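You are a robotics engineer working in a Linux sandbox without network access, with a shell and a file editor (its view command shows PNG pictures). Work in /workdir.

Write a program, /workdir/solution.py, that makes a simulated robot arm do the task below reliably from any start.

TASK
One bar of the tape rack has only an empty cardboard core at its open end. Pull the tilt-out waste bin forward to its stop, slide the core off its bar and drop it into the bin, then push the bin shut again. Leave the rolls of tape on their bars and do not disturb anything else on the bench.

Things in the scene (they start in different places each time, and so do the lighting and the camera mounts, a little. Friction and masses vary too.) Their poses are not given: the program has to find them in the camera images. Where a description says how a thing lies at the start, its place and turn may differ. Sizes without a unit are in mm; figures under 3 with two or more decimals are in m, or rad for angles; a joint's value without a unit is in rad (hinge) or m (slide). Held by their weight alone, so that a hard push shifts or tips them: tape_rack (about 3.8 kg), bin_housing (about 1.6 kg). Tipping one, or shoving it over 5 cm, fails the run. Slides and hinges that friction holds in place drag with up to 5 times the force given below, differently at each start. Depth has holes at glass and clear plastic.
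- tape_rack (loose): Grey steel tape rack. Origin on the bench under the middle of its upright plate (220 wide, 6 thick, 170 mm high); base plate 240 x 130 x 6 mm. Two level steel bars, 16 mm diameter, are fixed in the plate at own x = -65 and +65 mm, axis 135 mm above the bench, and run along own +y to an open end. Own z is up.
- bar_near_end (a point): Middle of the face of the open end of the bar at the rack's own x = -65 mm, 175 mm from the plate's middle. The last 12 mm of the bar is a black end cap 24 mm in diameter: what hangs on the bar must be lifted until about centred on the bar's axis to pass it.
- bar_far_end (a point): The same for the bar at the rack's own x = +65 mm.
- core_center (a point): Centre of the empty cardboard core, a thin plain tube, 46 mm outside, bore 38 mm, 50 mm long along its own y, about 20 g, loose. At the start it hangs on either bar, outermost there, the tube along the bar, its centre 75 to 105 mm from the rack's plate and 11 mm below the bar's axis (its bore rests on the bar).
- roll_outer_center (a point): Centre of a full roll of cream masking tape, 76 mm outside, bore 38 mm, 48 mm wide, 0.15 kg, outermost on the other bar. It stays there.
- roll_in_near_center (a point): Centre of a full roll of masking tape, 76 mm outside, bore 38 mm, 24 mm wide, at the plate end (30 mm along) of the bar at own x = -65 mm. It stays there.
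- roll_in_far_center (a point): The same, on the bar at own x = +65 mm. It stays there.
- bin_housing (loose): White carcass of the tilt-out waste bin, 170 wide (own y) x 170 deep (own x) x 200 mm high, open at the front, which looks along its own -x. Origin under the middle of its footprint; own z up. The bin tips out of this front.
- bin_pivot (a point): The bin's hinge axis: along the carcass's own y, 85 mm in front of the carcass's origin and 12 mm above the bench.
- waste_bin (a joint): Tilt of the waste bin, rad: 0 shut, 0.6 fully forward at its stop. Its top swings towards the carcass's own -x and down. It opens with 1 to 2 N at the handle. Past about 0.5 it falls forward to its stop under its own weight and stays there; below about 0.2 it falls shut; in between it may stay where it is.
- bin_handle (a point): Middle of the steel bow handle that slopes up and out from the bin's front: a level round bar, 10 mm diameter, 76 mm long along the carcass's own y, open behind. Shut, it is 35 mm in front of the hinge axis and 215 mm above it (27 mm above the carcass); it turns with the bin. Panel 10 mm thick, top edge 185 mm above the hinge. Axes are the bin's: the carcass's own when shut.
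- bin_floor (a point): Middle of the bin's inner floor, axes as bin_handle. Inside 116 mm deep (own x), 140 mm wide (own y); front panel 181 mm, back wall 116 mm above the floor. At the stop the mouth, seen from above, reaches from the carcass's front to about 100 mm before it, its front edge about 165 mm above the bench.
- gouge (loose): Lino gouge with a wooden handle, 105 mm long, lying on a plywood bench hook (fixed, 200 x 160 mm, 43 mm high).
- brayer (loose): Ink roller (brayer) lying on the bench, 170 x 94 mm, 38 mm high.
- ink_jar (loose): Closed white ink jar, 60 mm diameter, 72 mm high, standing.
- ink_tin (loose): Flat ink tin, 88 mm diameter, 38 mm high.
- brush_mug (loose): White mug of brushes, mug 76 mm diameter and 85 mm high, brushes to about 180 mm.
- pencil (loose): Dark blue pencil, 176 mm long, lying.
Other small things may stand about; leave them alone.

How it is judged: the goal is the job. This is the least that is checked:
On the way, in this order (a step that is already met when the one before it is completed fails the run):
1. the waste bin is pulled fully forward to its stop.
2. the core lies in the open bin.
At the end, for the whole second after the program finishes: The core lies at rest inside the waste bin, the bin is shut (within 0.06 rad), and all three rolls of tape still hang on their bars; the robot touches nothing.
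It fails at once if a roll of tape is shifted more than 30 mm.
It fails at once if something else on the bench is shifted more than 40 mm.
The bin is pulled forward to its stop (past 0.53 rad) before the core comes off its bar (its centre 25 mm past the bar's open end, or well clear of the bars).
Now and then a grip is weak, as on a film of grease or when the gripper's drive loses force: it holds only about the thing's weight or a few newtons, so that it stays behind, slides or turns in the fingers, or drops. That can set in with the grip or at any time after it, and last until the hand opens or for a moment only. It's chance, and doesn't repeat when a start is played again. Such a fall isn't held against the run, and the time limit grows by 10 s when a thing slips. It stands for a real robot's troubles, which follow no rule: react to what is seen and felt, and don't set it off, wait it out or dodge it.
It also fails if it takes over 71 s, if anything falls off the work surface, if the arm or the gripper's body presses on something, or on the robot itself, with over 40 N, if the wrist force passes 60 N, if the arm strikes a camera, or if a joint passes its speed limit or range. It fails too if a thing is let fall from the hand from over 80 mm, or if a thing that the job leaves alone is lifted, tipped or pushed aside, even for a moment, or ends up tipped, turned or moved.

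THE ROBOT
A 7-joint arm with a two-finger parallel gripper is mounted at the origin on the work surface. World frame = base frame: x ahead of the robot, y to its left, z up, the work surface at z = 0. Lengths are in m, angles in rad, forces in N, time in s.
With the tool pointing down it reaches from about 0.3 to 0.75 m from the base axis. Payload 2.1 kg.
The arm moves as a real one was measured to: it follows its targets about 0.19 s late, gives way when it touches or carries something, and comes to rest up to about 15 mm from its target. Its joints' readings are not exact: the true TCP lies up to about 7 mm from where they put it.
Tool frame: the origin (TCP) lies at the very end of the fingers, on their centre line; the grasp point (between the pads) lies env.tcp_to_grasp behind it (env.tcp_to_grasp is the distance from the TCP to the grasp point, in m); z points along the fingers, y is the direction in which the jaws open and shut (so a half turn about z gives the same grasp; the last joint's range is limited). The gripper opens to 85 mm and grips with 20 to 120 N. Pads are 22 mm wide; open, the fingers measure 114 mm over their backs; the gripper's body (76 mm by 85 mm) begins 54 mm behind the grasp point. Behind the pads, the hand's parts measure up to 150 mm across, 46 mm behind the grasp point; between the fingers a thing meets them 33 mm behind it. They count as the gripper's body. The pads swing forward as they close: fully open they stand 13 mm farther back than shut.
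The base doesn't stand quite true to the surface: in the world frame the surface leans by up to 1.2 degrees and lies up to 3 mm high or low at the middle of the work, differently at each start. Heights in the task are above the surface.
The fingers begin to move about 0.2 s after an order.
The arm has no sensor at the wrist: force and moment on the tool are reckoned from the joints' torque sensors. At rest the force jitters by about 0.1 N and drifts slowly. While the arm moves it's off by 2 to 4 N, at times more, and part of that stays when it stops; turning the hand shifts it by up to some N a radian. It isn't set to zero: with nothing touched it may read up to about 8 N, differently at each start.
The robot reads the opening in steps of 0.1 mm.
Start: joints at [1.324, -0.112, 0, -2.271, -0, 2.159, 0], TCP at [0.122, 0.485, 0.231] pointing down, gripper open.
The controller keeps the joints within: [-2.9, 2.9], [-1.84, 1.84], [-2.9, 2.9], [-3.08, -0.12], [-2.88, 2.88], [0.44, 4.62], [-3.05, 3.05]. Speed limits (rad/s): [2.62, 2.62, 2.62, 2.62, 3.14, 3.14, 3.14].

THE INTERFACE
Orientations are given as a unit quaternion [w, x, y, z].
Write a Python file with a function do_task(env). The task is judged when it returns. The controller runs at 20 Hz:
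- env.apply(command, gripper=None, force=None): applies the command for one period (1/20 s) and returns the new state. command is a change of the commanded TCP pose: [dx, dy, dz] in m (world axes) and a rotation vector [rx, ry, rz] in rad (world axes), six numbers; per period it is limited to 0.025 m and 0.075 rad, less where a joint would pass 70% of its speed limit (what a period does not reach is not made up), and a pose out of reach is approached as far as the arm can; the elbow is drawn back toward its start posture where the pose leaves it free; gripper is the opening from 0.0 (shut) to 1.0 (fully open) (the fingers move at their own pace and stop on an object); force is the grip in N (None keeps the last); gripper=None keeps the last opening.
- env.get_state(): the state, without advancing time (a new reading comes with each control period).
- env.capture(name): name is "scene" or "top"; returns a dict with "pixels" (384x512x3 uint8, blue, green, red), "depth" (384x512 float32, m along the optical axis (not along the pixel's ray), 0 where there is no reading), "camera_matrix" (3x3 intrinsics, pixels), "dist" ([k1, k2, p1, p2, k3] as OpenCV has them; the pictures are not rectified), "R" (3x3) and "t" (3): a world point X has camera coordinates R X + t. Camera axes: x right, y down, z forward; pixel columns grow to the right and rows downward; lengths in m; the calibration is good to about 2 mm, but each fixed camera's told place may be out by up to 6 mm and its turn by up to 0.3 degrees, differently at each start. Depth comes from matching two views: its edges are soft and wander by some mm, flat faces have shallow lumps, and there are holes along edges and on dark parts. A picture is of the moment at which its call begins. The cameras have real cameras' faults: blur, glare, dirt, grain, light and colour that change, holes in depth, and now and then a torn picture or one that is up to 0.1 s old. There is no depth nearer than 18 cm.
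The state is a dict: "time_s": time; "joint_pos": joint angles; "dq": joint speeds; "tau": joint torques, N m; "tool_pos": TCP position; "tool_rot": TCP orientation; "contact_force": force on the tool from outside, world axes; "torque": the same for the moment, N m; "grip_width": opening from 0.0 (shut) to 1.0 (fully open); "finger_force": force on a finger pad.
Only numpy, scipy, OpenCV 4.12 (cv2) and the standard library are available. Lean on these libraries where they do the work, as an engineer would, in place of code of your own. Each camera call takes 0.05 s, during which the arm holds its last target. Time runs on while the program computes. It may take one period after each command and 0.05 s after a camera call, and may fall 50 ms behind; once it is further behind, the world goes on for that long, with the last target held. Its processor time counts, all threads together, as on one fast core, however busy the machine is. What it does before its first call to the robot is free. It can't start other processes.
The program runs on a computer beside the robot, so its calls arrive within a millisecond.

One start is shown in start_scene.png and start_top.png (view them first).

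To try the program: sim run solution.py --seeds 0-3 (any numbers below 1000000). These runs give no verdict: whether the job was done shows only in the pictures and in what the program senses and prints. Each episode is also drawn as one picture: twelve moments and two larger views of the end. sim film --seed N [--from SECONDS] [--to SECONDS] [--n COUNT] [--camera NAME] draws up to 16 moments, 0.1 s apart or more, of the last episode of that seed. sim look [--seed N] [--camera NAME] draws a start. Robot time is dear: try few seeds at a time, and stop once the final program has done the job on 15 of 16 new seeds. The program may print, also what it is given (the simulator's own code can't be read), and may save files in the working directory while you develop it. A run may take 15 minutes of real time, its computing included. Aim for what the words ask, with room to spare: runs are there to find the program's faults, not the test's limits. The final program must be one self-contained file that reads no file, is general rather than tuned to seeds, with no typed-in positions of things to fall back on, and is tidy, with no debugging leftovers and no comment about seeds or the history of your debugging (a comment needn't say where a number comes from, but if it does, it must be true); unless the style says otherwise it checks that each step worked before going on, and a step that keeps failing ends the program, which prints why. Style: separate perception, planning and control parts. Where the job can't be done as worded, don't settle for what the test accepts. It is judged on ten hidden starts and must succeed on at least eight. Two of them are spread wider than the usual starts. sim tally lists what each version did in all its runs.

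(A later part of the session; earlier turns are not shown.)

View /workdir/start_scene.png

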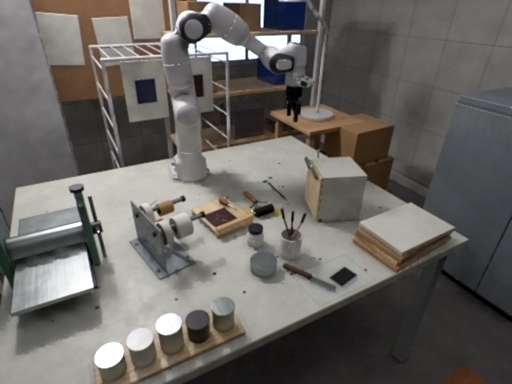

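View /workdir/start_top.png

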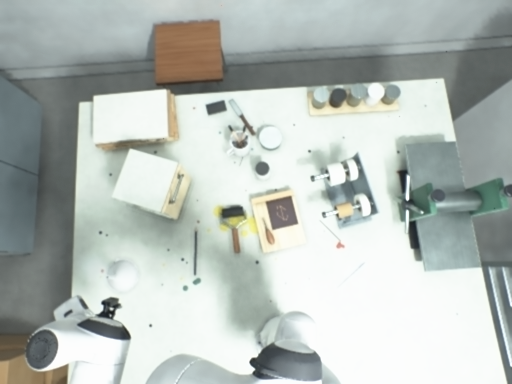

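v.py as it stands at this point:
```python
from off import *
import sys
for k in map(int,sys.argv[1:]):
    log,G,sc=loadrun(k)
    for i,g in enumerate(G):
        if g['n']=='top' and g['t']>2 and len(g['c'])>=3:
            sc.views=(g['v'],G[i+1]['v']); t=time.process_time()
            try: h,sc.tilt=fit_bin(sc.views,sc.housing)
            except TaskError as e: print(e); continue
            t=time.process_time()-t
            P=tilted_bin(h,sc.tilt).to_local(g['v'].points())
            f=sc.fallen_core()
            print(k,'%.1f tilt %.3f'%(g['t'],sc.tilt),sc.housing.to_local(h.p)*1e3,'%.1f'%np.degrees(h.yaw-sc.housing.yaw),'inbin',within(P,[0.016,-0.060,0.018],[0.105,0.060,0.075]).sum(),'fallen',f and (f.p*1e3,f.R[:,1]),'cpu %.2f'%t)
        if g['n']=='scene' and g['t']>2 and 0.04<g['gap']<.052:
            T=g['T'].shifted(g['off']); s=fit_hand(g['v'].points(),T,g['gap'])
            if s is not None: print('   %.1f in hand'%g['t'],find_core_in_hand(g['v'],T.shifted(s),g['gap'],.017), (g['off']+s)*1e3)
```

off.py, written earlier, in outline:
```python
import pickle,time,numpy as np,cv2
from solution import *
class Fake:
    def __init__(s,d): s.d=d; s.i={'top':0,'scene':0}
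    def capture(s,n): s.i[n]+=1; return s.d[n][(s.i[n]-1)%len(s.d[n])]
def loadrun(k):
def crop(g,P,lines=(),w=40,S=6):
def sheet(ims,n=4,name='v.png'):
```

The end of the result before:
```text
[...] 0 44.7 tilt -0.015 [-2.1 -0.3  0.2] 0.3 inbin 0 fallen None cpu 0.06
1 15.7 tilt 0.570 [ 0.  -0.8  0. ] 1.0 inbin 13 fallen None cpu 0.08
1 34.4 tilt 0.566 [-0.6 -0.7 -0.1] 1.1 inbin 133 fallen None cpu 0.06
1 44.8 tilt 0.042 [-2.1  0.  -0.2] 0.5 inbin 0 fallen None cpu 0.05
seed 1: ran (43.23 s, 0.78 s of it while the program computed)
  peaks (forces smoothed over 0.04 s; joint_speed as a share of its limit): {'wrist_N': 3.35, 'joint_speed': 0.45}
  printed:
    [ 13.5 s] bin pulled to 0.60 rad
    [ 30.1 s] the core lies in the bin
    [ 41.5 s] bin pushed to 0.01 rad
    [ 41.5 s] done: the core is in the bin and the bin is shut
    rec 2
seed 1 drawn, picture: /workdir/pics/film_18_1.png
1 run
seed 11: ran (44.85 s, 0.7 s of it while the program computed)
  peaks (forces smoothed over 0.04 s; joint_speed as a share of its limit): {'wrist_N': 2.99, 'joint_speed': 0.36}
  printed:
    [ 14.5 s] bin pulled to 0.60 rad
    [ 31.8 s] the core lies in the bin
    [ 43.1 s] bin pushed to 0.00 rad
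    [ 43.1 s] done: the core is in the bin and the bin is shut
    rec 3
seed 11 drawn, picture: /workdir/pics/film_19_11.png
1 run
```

```bash
cd /workdir; export OMP_NUM_THREADS=1 OPENBLAS_NUM_THREADS=1; python3 v.py 2 3; python3 -c "
from off import *
log,G,sc=loadrun(2); trace(log,5,10.5,3); print(); trace(log,13.5,27.5,4); print(); trace(log,36,39,2)"; sim film --seed 11 --from 25.5 --to 29 --n 4
```

View /workdir/pics/film_19_11.png

```text
2 13.5 tilt 0.596 [-2.3  0.3  0.1] 0.3 inbin 14 fallen None cpu 0.06
   22.7 in hand -6.938893903907228e-18 [ 0.8  3.8 -6.7]
2 30.1 tilt 0.599 [-1.3  0.3  0. ] 0.0 inbin 127 fallen None cpu 0.06
2 41.5 tilt -0.011 [-2.7  1.2 -0.2] -0.5 inbin 0 fallen None cpu 0.06
3 14.5 tilt 0.595 [-1.8 -0.3  0.2] -0.3 inbin 8 fallen None cpu 0.07
   24.2 in hand -6.938893903907228e-18 [-6.7 -6.1 -1.1]
3 31.8 tilt 0.608 [ 0.2 -0.   0.2] -0.1 inbin 107 fallen None cpu 0.06
3 43.1 tilt -0.013 [-3.4  0.5 -0. ] -1.1 inbin 0 fallen None cpu 0.07
5.03 [516.6 303.5 209.2] [-2.6 -1.   3.3] trim [-0.9  3.5 -1.8] F [-3.6 -2.6  1.1] gap 36.0 ff 0.0
5.18 [516.6 303.5 209.2] [-1.8 -1.1 -0.6] trim [ 0.   3.7 -1.9] F [-3.9 -1.6  1.7] gap 36.0 ff 0.0
5.33 [516.7 302.6 209.1] [-1.4 -0.5 -0.7] trim [ 0.7  4.1 -1.7] F [-4.  -1.1  1.5] gap 36.0 ff 0.0
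5.48 [517.1 298.3 208.3] [-1.3  3.7  0.1] trim [ 1.   4.5 -1.6] F [-4.4 -1.1  1.3] gap 30.1 ff 0.0
5.63 [517.9 291.  206.7] [-0.5  9.3  1.9] trim [ 1.1  4.5 -1.6] F [-5.1 -0.7  0.9] gap 25.9 ff 0.0
5.78 [518.8 281.3 204.2] [ 1.3 13.8  3. ] trim [ 0.8  4.2 -1.6] F [-5.6 -0.1  1.8] gap 25.9 ff 0.8
5.93 [519.9 269.9 200.7] [ 2.2 18.4  3.6] trim [-0.1  3.2 -1.6] F [-5.7  1.5  1.5] gap 25.9 ff 0.8
6.08 [521.1 257.5 195.9] [ 2.5 19.1  4.5] trim [-1.2  1.9 -1.4] F [-4.1  0.7  1.6] gap 25.9 ff 0.7
6.23 [522.3 244.9 190.1] [ 2.5 17.   5.7] trim [-2.2  1.2 -1.2] F [-4.2  1.1 -0.4] gap 25.9 ff 0.6
6.38 [523.5 232.6 183.3] [ 2.3 15.4  6.7] trim [-3.2  1.2 -0.9] F [-4.2 -0.1 -0.2] gap 25.9 ff 0.5
6.53 [524.6 221.1 176. ] [ 1.3 14.2  7.9] trim [-4.1  1.2 -0.6] F [-2.2 -0.  -0.3] gap 25.9 ff 0.5
6.68 [525.5 211.1 168.7] [-0.5 12.5  8.8] trim [-4.5  1.3 -0.5] F [-2.6  0.5 -0.6] gap 25.9 ff 0.4
6.83 [526.2 202.8 161.9] [-3.1 10.   9.4] trim [-4.5  1.4 -0.5] F [-2.7  0.7 -1. ] gap 25.9 ff 0.4
6.98 [526.8 196.5 156.2] [-4.7  7.2 10. ] trim [-3.7  1.7 -0.7] F [-1.9  0.1 -0.8] gap 25.9 ff 0.3
7.13 [527.2 192.5 152.4] [-4.6  4.5  8.4] trim [-2.3  2.  -1.6] F [-4.1 -1.8  0.2] gap 25.9 ff 0.2
7.28 [527.3 191.2 151. ] [-3.7  1.4  4.3] trim [-0.8  2.4 -2.6] F [-4.3 -2.  -0.3] gap 25.9 ff 0.2
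7.43 [527.3 190.8 150.7] [-3.5 -0.5  0.5] trim [ 0.7  2.7 -2.9] F [-4.3 -2.3  0.1] gap 25.9 ff 0.2
7.58 [527.4 190.  149.8] [-3.4  0.5  0.2] trim [ 2.2  3.  -2.8] F [-4.9 -2.6 -0. ] gap 25.9 ff 0.0
7.73 [527.5 188.7 148.5] [-3.1  1.6  1.3] trim [ 3.6  3.  -2.7] F [-5.1 -2.   0. ] gap 25.9 ff 0.2
7.88 [527.6 187.3 147. ] [-2.9  2.4  2. ] trim [ 4.9  3.  -2.7] F [-4.8 -2.2  0.2] gap 25.9 ff 0.2
8.03 [527.7 185.8 145.4] [-2.3  2.2  2.1] trim [ 6.   3.  -2.7] F [-4.4 -2.3  0.4] gap 25.9 ff 0.2
8.18 [527.9 184.4 143.9] [-1.2  1.7  1.8] trim [ 6.6  3.  -2.7] F [-4.  -1.7  0.6] gap 25.9 ff 0.2
8.33 [528.  183.4 142.7] [-0.2  2.7  2.7] trim [ 6.8  3.  -2.7] F [-5.  -1.5  1.7] gap 25.9 ff 0.8
8.48 [528.  182.7 142. ] [0.1 3.4 3.5] trim [ 6.8  2.4 -3.3] F [-5.5 -0.8  2. ] gap 25.9 ff 1.2
8.63 [528.3 186.1 145.4] [ 0.2 -0.  -0. ] trim [ 6.8  2.  -3.6] F [-5.9 -0.4  2.5] gap 25.9 ff 1.5
8.78 [528.3 186.1 145.4] [ 0.3  0.3 -0. ] trim [ 6.8  2.  -3.6] F [-5.1 -1.9  0.2] gap 25.9 ff 0.3
8.93 [528.3 186.1 145.4] [ 0.3  0.1 -0.7] trim [ 6.8  2.  -3.6] F [-5.1 -2.5 -0.1] gap 36.0 ff 0.0
9.08 [528.5 183.9 149.5] [-0.1  2.5 -4.9] trim [ 6.8  2.  -3.4] F [-4.7 -2.6 -0.3] gap 36.0 ff 0.0
9.23 [529.6 175.6 165.2] [  0.8  10.5 -19. ] trim [ 6.7  1.9 -3.1] F [-5.2 -2.  -1.6] gap 36.0 ff 0.0
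9.38 [530.7 167.3 181. ] [  6.7  13.3 -27.8] trim [ 5.7  1.4 -2. ] F [-5.1 -1.3 -3.7] gap 36.0 ff 0.0
9.53 [531.  165.1 189.4] [  9.    7.4 -21.1] trim [3.5 0.8 0. ] F [-3.7 -1.8 -3.3] gap 36.0 ff 0.0
9.68 [531.  165.1 235. ] [  7.6   1.7 -49.9] trim [1.8 0.4 1.2] F [-2.7 -2.5 -4.3] gap 36.0 ff 0.0
9.83 [531.  165.1 280.7] [  5.7   2.8 -64. ] trim [1.3 0.4 1.6] F [-4.2 -3.3 -5.4] gap 56.5 ff 0.0
9.98 [530.9 163.4 285. ] [  7.2   6.9 -19.6] trim [0.8 0.1 1.9] F [-3.6 -2.9 -3. ] gap 72.0 ff 0.0
10.13 [530.4 154.8 285. ] [ 6.  13.   6.9] trim [-0.6 -0.9  1.1] F [-2.8 -2.3 -0.9] gap 72.0 ff 0.0
10.28 [529.5 139.9 285. ] [ 0.3 18.8  4.7] trim [-1.9 -2.1 -1.9] F [-2.5 -1.6 -1.1] gap 72.0 ff 0.0
10.43 [528.3 119.8 285. ] [-3.8 24.3 -2.8] trim [-1.3 -2.3 -2.4] F [-2.9 -0.7 -1.1] gap 72.0 ff 0.0

14.08 [ 515.8 -162.6  161.2] [ 1.4 -1.1  2.8] trim [2.1 0.5 2.8] F [ 1.   0.2 -0.8] gap 72.0 ff 0.0
14.28 [ 515.1 -162.4  153.5] [ 1.9 -1.2 10.2] trim [1.5 0.9 1.7] F [ 1.   0.2 -0.4] gap 72.0 ff 0.0
14.48 [ 513.9 -162.2  141.1] [ 0.5 -0.5 16.7] trim [ 1.3  1.  -0.5] F [ 0.9 -0.2  0.7] gap 72.0 ff 0.0
14.68 [ 512.5 -161.9  126.8] [ 0.2 -0.4 15.7] trim [ 1.5  1.  -2.4] F [1.6 0.5 1.1] gap 72.0 ff 0.0
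14.88 [ 511.3 -161.6  113.6] [ 0.2 -0.3 12.2] trim [ 1.7  1.  -2.7] F [1.3 0.6 0.6] gap 72.0 ff 0.0
15.08 [ 510.4 -161.4  104.4] [ 0.3 -0.3  8.8] trim [ 1.9  1.  -2.7] F [ 1.1 -1.1  0.9] gap 72.0 ff 0.0
15.28 [ 510.2 -161.3  102. ] [-0.2 -0.2  2.6] trim [ 1.9  1.  -2.7] F [ 1.  -0.7 -0. ] gap 72.0 ff 0.0
15.48 [ 510.2 -161.3  102. ] [-0.4 -0.2  0. ] trim [ 1.9  1.  -2.7] F [ 1.4 -1.   0.5] gap 72.0 ff 0.0
15.68 [ 510.2 -161.3  102. ] [-0.1 -0.2  0.2] trim [ 1.9  1.  -2.7] F [ 1.  -0.8  0. ] gap 66.2 ff 0.0
15.88 [ 510.2 -161.3  102. ] [ 0.  -0.2  0.3] trim [ 1.9  1.  -2.7] F [ 0.3 -0.7  1.6] gap 44.1 ff 25.6
16.08 [ 510.3 -161.3  107.5] [-0.1 -0.2 -5.2] trim [ 1.9  1.  -2.7] F [ 0.1 -0.9  1.6] gap 44.1 ff 25.5
16.28 [ 510.4 -161.3  113. ] [  0.   -0.2 -10.3] trim [ 1.9  1.  -1.8] F [ 0.3 -0.9 -1.1] gap 44.1 ff 25.5
16.48 [ 509.5 -157.4  113.1] [ 3.  -4.3 -5.7] trim [1.7 1.  1.8] F [-0.1 -1.4 -2.5] gap 44.1 ff 25.5
16.68 [ 507.3 -148.   113.1] [  8.1 -11.1   0.1] trim [-0.3  1.5  3.6] F [-0.3 -1.5 -1.1] gap 44.1 ff 25.5
16.88 [ 504.7 -136.7  113.2] [  7.6 -13.3  -0.4] trim [-3.6  2.8  3.5] F [ 1.5 -2.2 -0.6] gap 44.1 ff 25.5
17.08 [ 502.5 -127.3  113.2] [  4.  -10.3  -2.2] trim [-5.4  3.7  3.9] F [ 1.5 -2.3 -0.6] gap 44.1 ff 25.5
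17.28 [ 501.6 -123.3  113.2] [ 1.9 -3.9 -0.5] trim [-5.9  3.9  4.7] F [ 1.4 -1.2 -0.4] gap 44.1 ff 25.5
17.48 [ 501.6 -123.3  113.2] [0.3 0.1 1.1] trim [-6.   3.9  4.6] F [ 2.  -1.2 -1.3] gap 44.1 ff 25.5
17.68 [ 501.4 -122.2  113.2] [-0.3 -0.8  0.8] trim [-6.   3.9  4.2] F [ 1.9 -1.2 -1.5] gap 44.1 ff 25.5
17.88 [ 500.3 -117.5  113.2] [ 0.3 -4.3  0.2] trim [-5.9  3.9  4.1] F [ 2.2 -1.  -0.4] gap 44.1 ff 25.5
18.08 [ 498.6 -109.9  113.3] [ 1.4 -6.5 -0.2] trim [-5.9  3.9  4.1] F [ 1.  -1.6 -0.9] gap 43.9 ff 25.5
18.28 [ 496.3 -100.2  113.3] [ 2.  -7.3 -0.2] trim [-5.9  3.5  4.1] F [ 1.9 -2.7 -0.1] gap 43.9 ff 25.5
18.48 [493.8 -89.2 113.4] [ 2.  -8.4 -0. ] trim [-5.9  2.6  4.1] F [ 1.  -2.6 -0.6] gap 43.9 ff 25.5
18.68 [491.1 -77.5 113.4] [ 1.4 -9.7  0.2] trim [-5.8  1.9  4.1] F [ 2.2 -2.4 -0.9] gap 43.9 ff 25.5
18.88 [488.5 -66.1 113.5] [ 0.6 -9.6  0.6] trim [-5.3  1.5  4.1] F [ 2.2 -3.2 -1.1] gap 43.9 ff 25.5
19.08 [486.1 -55.6 113.5] [ 0.7 -8.8  1. ] trim [-4.6  1.   3.9] F [ 1.9 -3.8 -0.9] gap 43.9 ff 25.5
19.28 [484.1 -46.9 113.6] [ 0.7 -7.7  0.7] trim [-4.1  0.6  3.7] F [ 2.5 -3.  -1. ] gap 43.9 ff 25.5
19.48 [482.6 -40.6 113.6] [ 0.2 -5.7  0.5] trim [-3.6  0.6  3.6] F [ 2.6 -3.6 -1.3] gap 43.9 ff 25.5
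19.68 [482.  -37.7 113.6] [-0.2 -2.7  0.8] trim [-3.2  0.6  3.5] F [ 1.1 -3.  -1. ] gap 43.9 ff 25.5
19.88 [481.9 -37.6 113.6] [-0.8 -0.2  0.8] trim [-3.   0.6  3.3] F [ 1.3 -3.4 -1.5] gap 43.9 ff 25.5
20.08 [481.9 -37.6 136.8] [ -0.7   0.2 -22.1] trim [-2.7  0.6  3.2] F [ 0.9 -3.5 -2. ] gap 43.9 ff 25.5
20.28 [481.9 -37.6 209.2] [  1.4  -0.  -75.7] trim [-2.7  0.6  3.6] F [ 0.8 -0.9 -5.7] gap 43.9 ff 25.5
20.48 [481.9 -37.6 274.1] [  3.7  -0.5 -69.9] trim [-2.8  0.6  4.2] F [ 1.6 -1.2 -2.9] gap 43.9 ff 25.5
20.68 [482.8 -30.6 285. ] [ 2.  -7.8 -5.7] trim [-3.2  0.6  4.2] F [ 0.3 -1.7  1.6] gap 43.9 ff 25.5
20.88 [489.1  17.1 285. ] [ -7.6 -46.3   9.1] trim [-3.4  1.   1.4] F [ 0.4 -3.6 -0.8] gap 43.9 ff 25.5
21.08 [499.   91.7 285. ] [-14.3 -73.2  -0.9] trim [-3.1  1.3  0.8] F [ 1.1 -3.9 -1.3] gap 43.9 ff 25.5
21.28 [509.6 171.8 285. ] [-15.7 -76.1  -1.6] trim [-2.9  1.4  0.9] F [ 1.1 -1.7 -1.5] gap 43.9 ff 25.5
21.48 [518.  235.7 285. ] [-19.  -60.7   1.2] trim [-2.6  1.4  0.9] F [ 0.  -1.8 -1.1] gap 43.9 ff 25.5
21.68 [521.4 261.8 285. ] [-14.8 -27.5   0.9] trim [-1.7  1.4  0.8] F [ 0.5 -2.3 -1.3] gap 43.9 ff 25.5
21.88 [521.4 261.8 248.1] [-8.3 -4.5 32.5] trim [0.8 1.6 0.8] F [ 0.3 -1.5  0. ] gap 43.9 ff 25.5
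22.08 [521.4 261.8 235.1] [ 0.1 -2.2 18.9] trim [1.9 2.1 0.3] F [ 1.8 -1.8 -0.7] gap 43.9 ff 25.5
22.28 [521.4 261.8 235.1] [ 0.2 -1.6 -3.3] trim [1.9 2.9 0. ] F [ 1.7 -2.5 -0.8] gap 43.9 ff 25.5
22.48 [521.4 261.8 235.1] [ 1.9  0.6 -2.3] trim [1.6 3.2 2.2] F [ 1.  -2.5 -1.8] gap 43.9 ff 25.5
22.68 [521.4 261.8 235.1] [2.4 1.  0.6] trim [0.5 2.9 2.7] F [ 0.5 -1.7 -2.1] gap 43.9 ff 25.5
23.03 [518.8 265.3 228.1] [ 2.1 -1.9  6.5] trim [-0.7  2.6  2.5] F [ 0.9 -1.2 -1.6] gap 43.9 ff 25.5
23.23 [518.6 274.2 209.6] [ 0.1 -8.1 20.4] trim [-1.3  2.6  1.9] F [ 2.3 -2.1  0.1] gap 43.9 ff 25.5
23.43 [518.4 282.1 193. ] [-2.6 -8.4 21.2] trim [-1.   2.6  0.3] F [ 2.1 -1.9 -0.3] gap 43.9 ff 25.5
23.63 [518.4 283.4 190.2] [-3.4 -2.6  4.1] trim [ 0.2  2.7 -1.1] F [ 1.4 -1.4 -0.9] gap 43.9 ff 25.5
23.83 [518.4 283.4 190.2] [-3.1 -1.5 -3.1] trim [ 2.1  3.1 -0.3] F [ 2.  -2.1 -0.9] gap 43.9 ff 25.5
24.03 [518.4 283.4 190.2] [-1.1 -0.9 -0.9] trim [3.5 3.7 1.1] F [ 1.1 -1.7 -2.9] gap 43.9 ff 25.5
24.23 [518.4 283.6 189.9] [ 0.2 -0.9  0.7] trim [3.6 3.9 1.2] F [ 0.1 -1.9 -3.1] gap 43.9 ff 25.5
24.43 [517.9 286.8 183.1] [ 0.5 -3.6  7.5] trim [3.6 4.  1.1] F [ 0.1 -2.1 -3. ] gap 43.9 ff 25.5
24.63 [517.  293.4 169.6] [ 0.9 -6.3 17.3] trim [ 3.6  4.1 -0.2] F [ 1.7 -2.7 -0.9] gap 43.9 ff 25.5
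24.83 [515.9 301.7 152.2] [ 2.7 -8.  19.7] trim [ 3.4  4.1 -2.1] F [ 1.  -2.6 -0.3] gap 43.9 ff 25.5
25.03 [514.6 310.6 133.7] [ 2.6 -8.9 17.4] trim [ 3.   4.1 -2.6] F [ 2.2 -2.7 -0.9] gap 43.9 ff 25.5
25.23 [513.5 318.7 117. ] [ 2.  -7.7 15.6] trim [ 2.8  4.1 -2.5] F [ 1.1 -1.5  0.1] gap 43.9 ff 25.5
25.43 [512.7 324.5 104.9] [ 1.  -5.8 11.6] trim [ 2.7  4.1 -2.5] F [ 1.6 -2.  -0.2] gap 43.9 ff 25.5
25.63 [512.4 326.8 100.2] [-0.5 -3.2  3.7] trim [ 2.7  4.1 -2.5] F [ 1.7 -2.4 -1.1] gap 43.9 ff 25.5
25.83 [512.4 326.8 100.2] [-1.5 -1.8 -1.3] trim [ 3.2  4.6 -1.8] F [ 2.3 -1.5 -0.7] gap 43.9 ff 25.5
26.03 [512.4 326.8 100.2] [-1.  -1.2 -0.6] trim [ 3.8  5.3 -1.3] F [ 2.1 -2.1 -1.2] gap 43.9 ff 25.5
26.23 [512.4 326.8 100.2] [-0.5 -0.3  0.2] trim [ 4.   5.5 -1.3] F [ 1.8 -2.3 -2.1] gap 54.0 ff 0.0
26.43 [513.2 320.7 112.7] [ -1.2   6.1 -12.1] trim [ 4.   5.5 -1.3] F [ 1.6 -2.7 -2.6] gap 54.0 ff 0.0
26.63 [515.  308.4 138.4] [  2.7  17.1 -30.8] trim [ 3.8  4.8 -0.3] F [ 0.4 -0.8 -3.8] gap 54.0 ff 0.0
26.83 [516.4 298.1 159.7] [  6.4  17.4 -27.2] trim [2.4 3.1 1.6] F [ 1.2 -0.8 -2.9] gap 54.0 ff 0.0
27.03 [517.4 291.  174.4] [  7.   11.7 -13.8] trim [-0.1  1.2  2.6] F [ 1.3 -0.7 -2.7] gap 54.0 ff 0.0
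27.23 [520.7 267.2 223.9] [  0.7  25.7 -45.3] trim [-1.6  0.4  2.3] F [ 1.4 -0.6 -5.5] gap 54.0 ff 0.0
27.43 [521.4 261.8 248.1] [  2.8  10.4 -29. ] trim [-2.  -0.2  2.7] F [ 0.9 -1.2 -2.3] gap 54.0 ff 0.0

36.08 [520.  267.1 200.2] [  4.1 -15.1  -6. ] trim [1.3 1.7 3.6] F [-4.4 -4.7 -1.8] gap 25.9 ff 0.4
36.18 [519.2 275.1 202.9] [  4.4 -14.6  -4.9] trim [0.9 1.6 3.5] F [-4.2 -4.9 -1. ] gap 25.9 ff 0.3
36.28 [518.5 282.5 205. ] [  3.8 -13.6  -3.1] trim [0.4 1.4 3.4] F [-3.6 -3.5 -1.7] gap 25.9 ff 0.2
36.38 [517.8 289.2 206.7] [  1.9 -12.4  -0.9] trim [0.1 1.3 3.1] F [-3.  -3.7 -1.6] gap 25.9 ff 0.2
36.48 [517.2 294.9 208. ] [ -0.  -11.2   1.2] trim [0.1 1.1 2.5] F [-3.  -4.2 -2.5] gap 25.9 ff 0.2
36.58 [516.8 299.5 208.9] [-0.8 -9.7  2.4] trim [0.4 1.1 1.6] F [-2.5 -4.5 -2.3] gap 25.9 ff 0.1
36.68 [516.4 302.8 209.4] [-1.  -7.7  2.4] trim [0.7 1.1 0.5] F [-3.4 -4.8 -0.8] gap 25.9 ff 0.1
36.78 [516.3 304.5 209.7] [-0.7 -5.1  1.4] trim [ 1.1  1.1 -0.4] F [-2.9 -4.3 -1. ] gap 25.9 ff 0.1
36.88 [516.2 304.8 209.7] [-0.2 -2.3  0.1] trim [ 1.3  1.1 -0.8] F [-4.5 -4.8 -0.3] gap 25.9 ff 0.1
36.98 [516.2 305.2 209.8] [ 0.5 -0.9 -1. ] trim [ 1.3  1.1 -0.8] F [-4.  -4.5  0.1] gap 25.9 ff 0.1
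37.08 [516.1 305.9 209.9] [ 1.  -1.1 -1.5] trim [ 1.2  1.1 -0.6] F [-4.3 -4.8  0.4] gap 25.9 ff 0.1
37.18 [516.  306.9 210. ] [ 1.3 -2.  -1.3] trim [ 1.   1.1 -0.3] F [-4.  -4.4 -0.3] gap 25.9 ff 0.1
37.28 [515.9 308.1 210.2] [ 1.5 -2.7 -0.7] trim [ 0.8  1.1 -0.2] F [-3.9 -4.6 -0.7] gap 25.9 ff 0.0
37.38 [515.8 309.5 210.4] [ 1.3 -3.1 -0.4] trim [ 0.5  1.1 -0.2] F [-3.2 -4.2 -1.5] gap 25.9 ff 0.1
37.48 [515.6 310.9 210.6] [ 0.9 -3.3 -0.1] trim [ 0.4  1.2 -0.2] F [-2.8 -4.3 -1.6] gap 25.9 ff 0.0
37.58 [515.5 312.3 210.7] [ 0.4 -3.2 -0. ] trim [ 0.3  1.3 -0.2] F [-3.1 -4.1 -1.2] gap 25.9 ff 0.0
37.68 [515.3 313.7 210.9] [ 0.2 -2.9  0.2] trim [ 0.3  1.3 -0.2] F [-2.7 -4.1 -1.7] gap 25.9 ff 0.0
37.78 [515.2 314.9 211. ] [ 0.1 -2.7  0.2] trim [ 0.3  1.3 -0.2] F [-2.4 -6.1 -0.8] gap 25.9 ff 1.3
37.88 [515.3 312.3 211.2] [ 0.1 -0.1 -0. ] trim [ 0.3  1.3 -0.2] F [-2.9 -4.7 -1.1] gap 25.9 ff 0.5
37.98 [515.3 312.3 211.2] [ 0.  -0.2 -0.1] trim [ 0.3  1.3 -0.2] F [-3.1 -4.  -1.4] gap 25.9 ff 0.2
38.08 [515.3 312.3 211.2] [ 0.1 -0.2 -0.1] trim [ 0.3  1.3 -0.2] F [-3.  -3.5 -1.2] gap 31.9 ff 0.0
38.18 [515.3 312.3 211.2] [ 0.1 -0.2 -0.1] trim [ 0.3  1.3 -0.2] F [-2.9 -3.4 -1.5] gap 36.0 ff 0.0
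38.28 [515.3 312.1 212.3] [ 0.1  0.1 -1. ] trim [ 0.3  1.3 -0.2] F [-2.8 -3.6 -1.2] gap 36.0 ff 0.0
38.38 [515.5 311.3 219.4] [-0.1  1.  -8. ] trim [ 0.3  1.3 -0.2] F [-2.8 -3.6 -1.7] gap 36.0 ff 0.0
38.48 [515.8 309.9 230.5] [ -0.2   2.6 -17.6] trim [ 0.3  1.3 -0.1] F [-3.2 -3.1 -2.4] gap 36.0 ff 0.0
38.58 [516.2 308.5 242.5] [  0.2   4.4 -24.8] trim [0.3 1.2 0.2] F [-3.9 -2.  -3.6] gap 36.0 ff 0.0
38.68 [516.4 307.4 252. ] [  1.5   5.4 -25.5] trim [0.2 0.9 0.9] F [-3.3 -1.3 -2.4] gap 36.0 ff 0.0
38.78 [516.5 306.9 255.9] [  2.8   5.1 -17.6] trim [-0.1  0.4  1.8] F [-3.2 -1.4 -2.1] gap 36.0 ff 0.0
38.88 [516.5 306.9 263.4] [  3.6   3.9 -13.8] trim [-0.7 -0.2  2.4] F [-3.3 -2.1 -1.8] gap 36.0 ff 0.0
38.98 [516.5 306.9 277.5] [  3.    2.7 -19.5] trim [-1.3 -0.8  2.5] F [-2.3 -2.3 -2.2] gap 36.0 ff 0.0
picture: /workdir/pics/part_1_11.png
```

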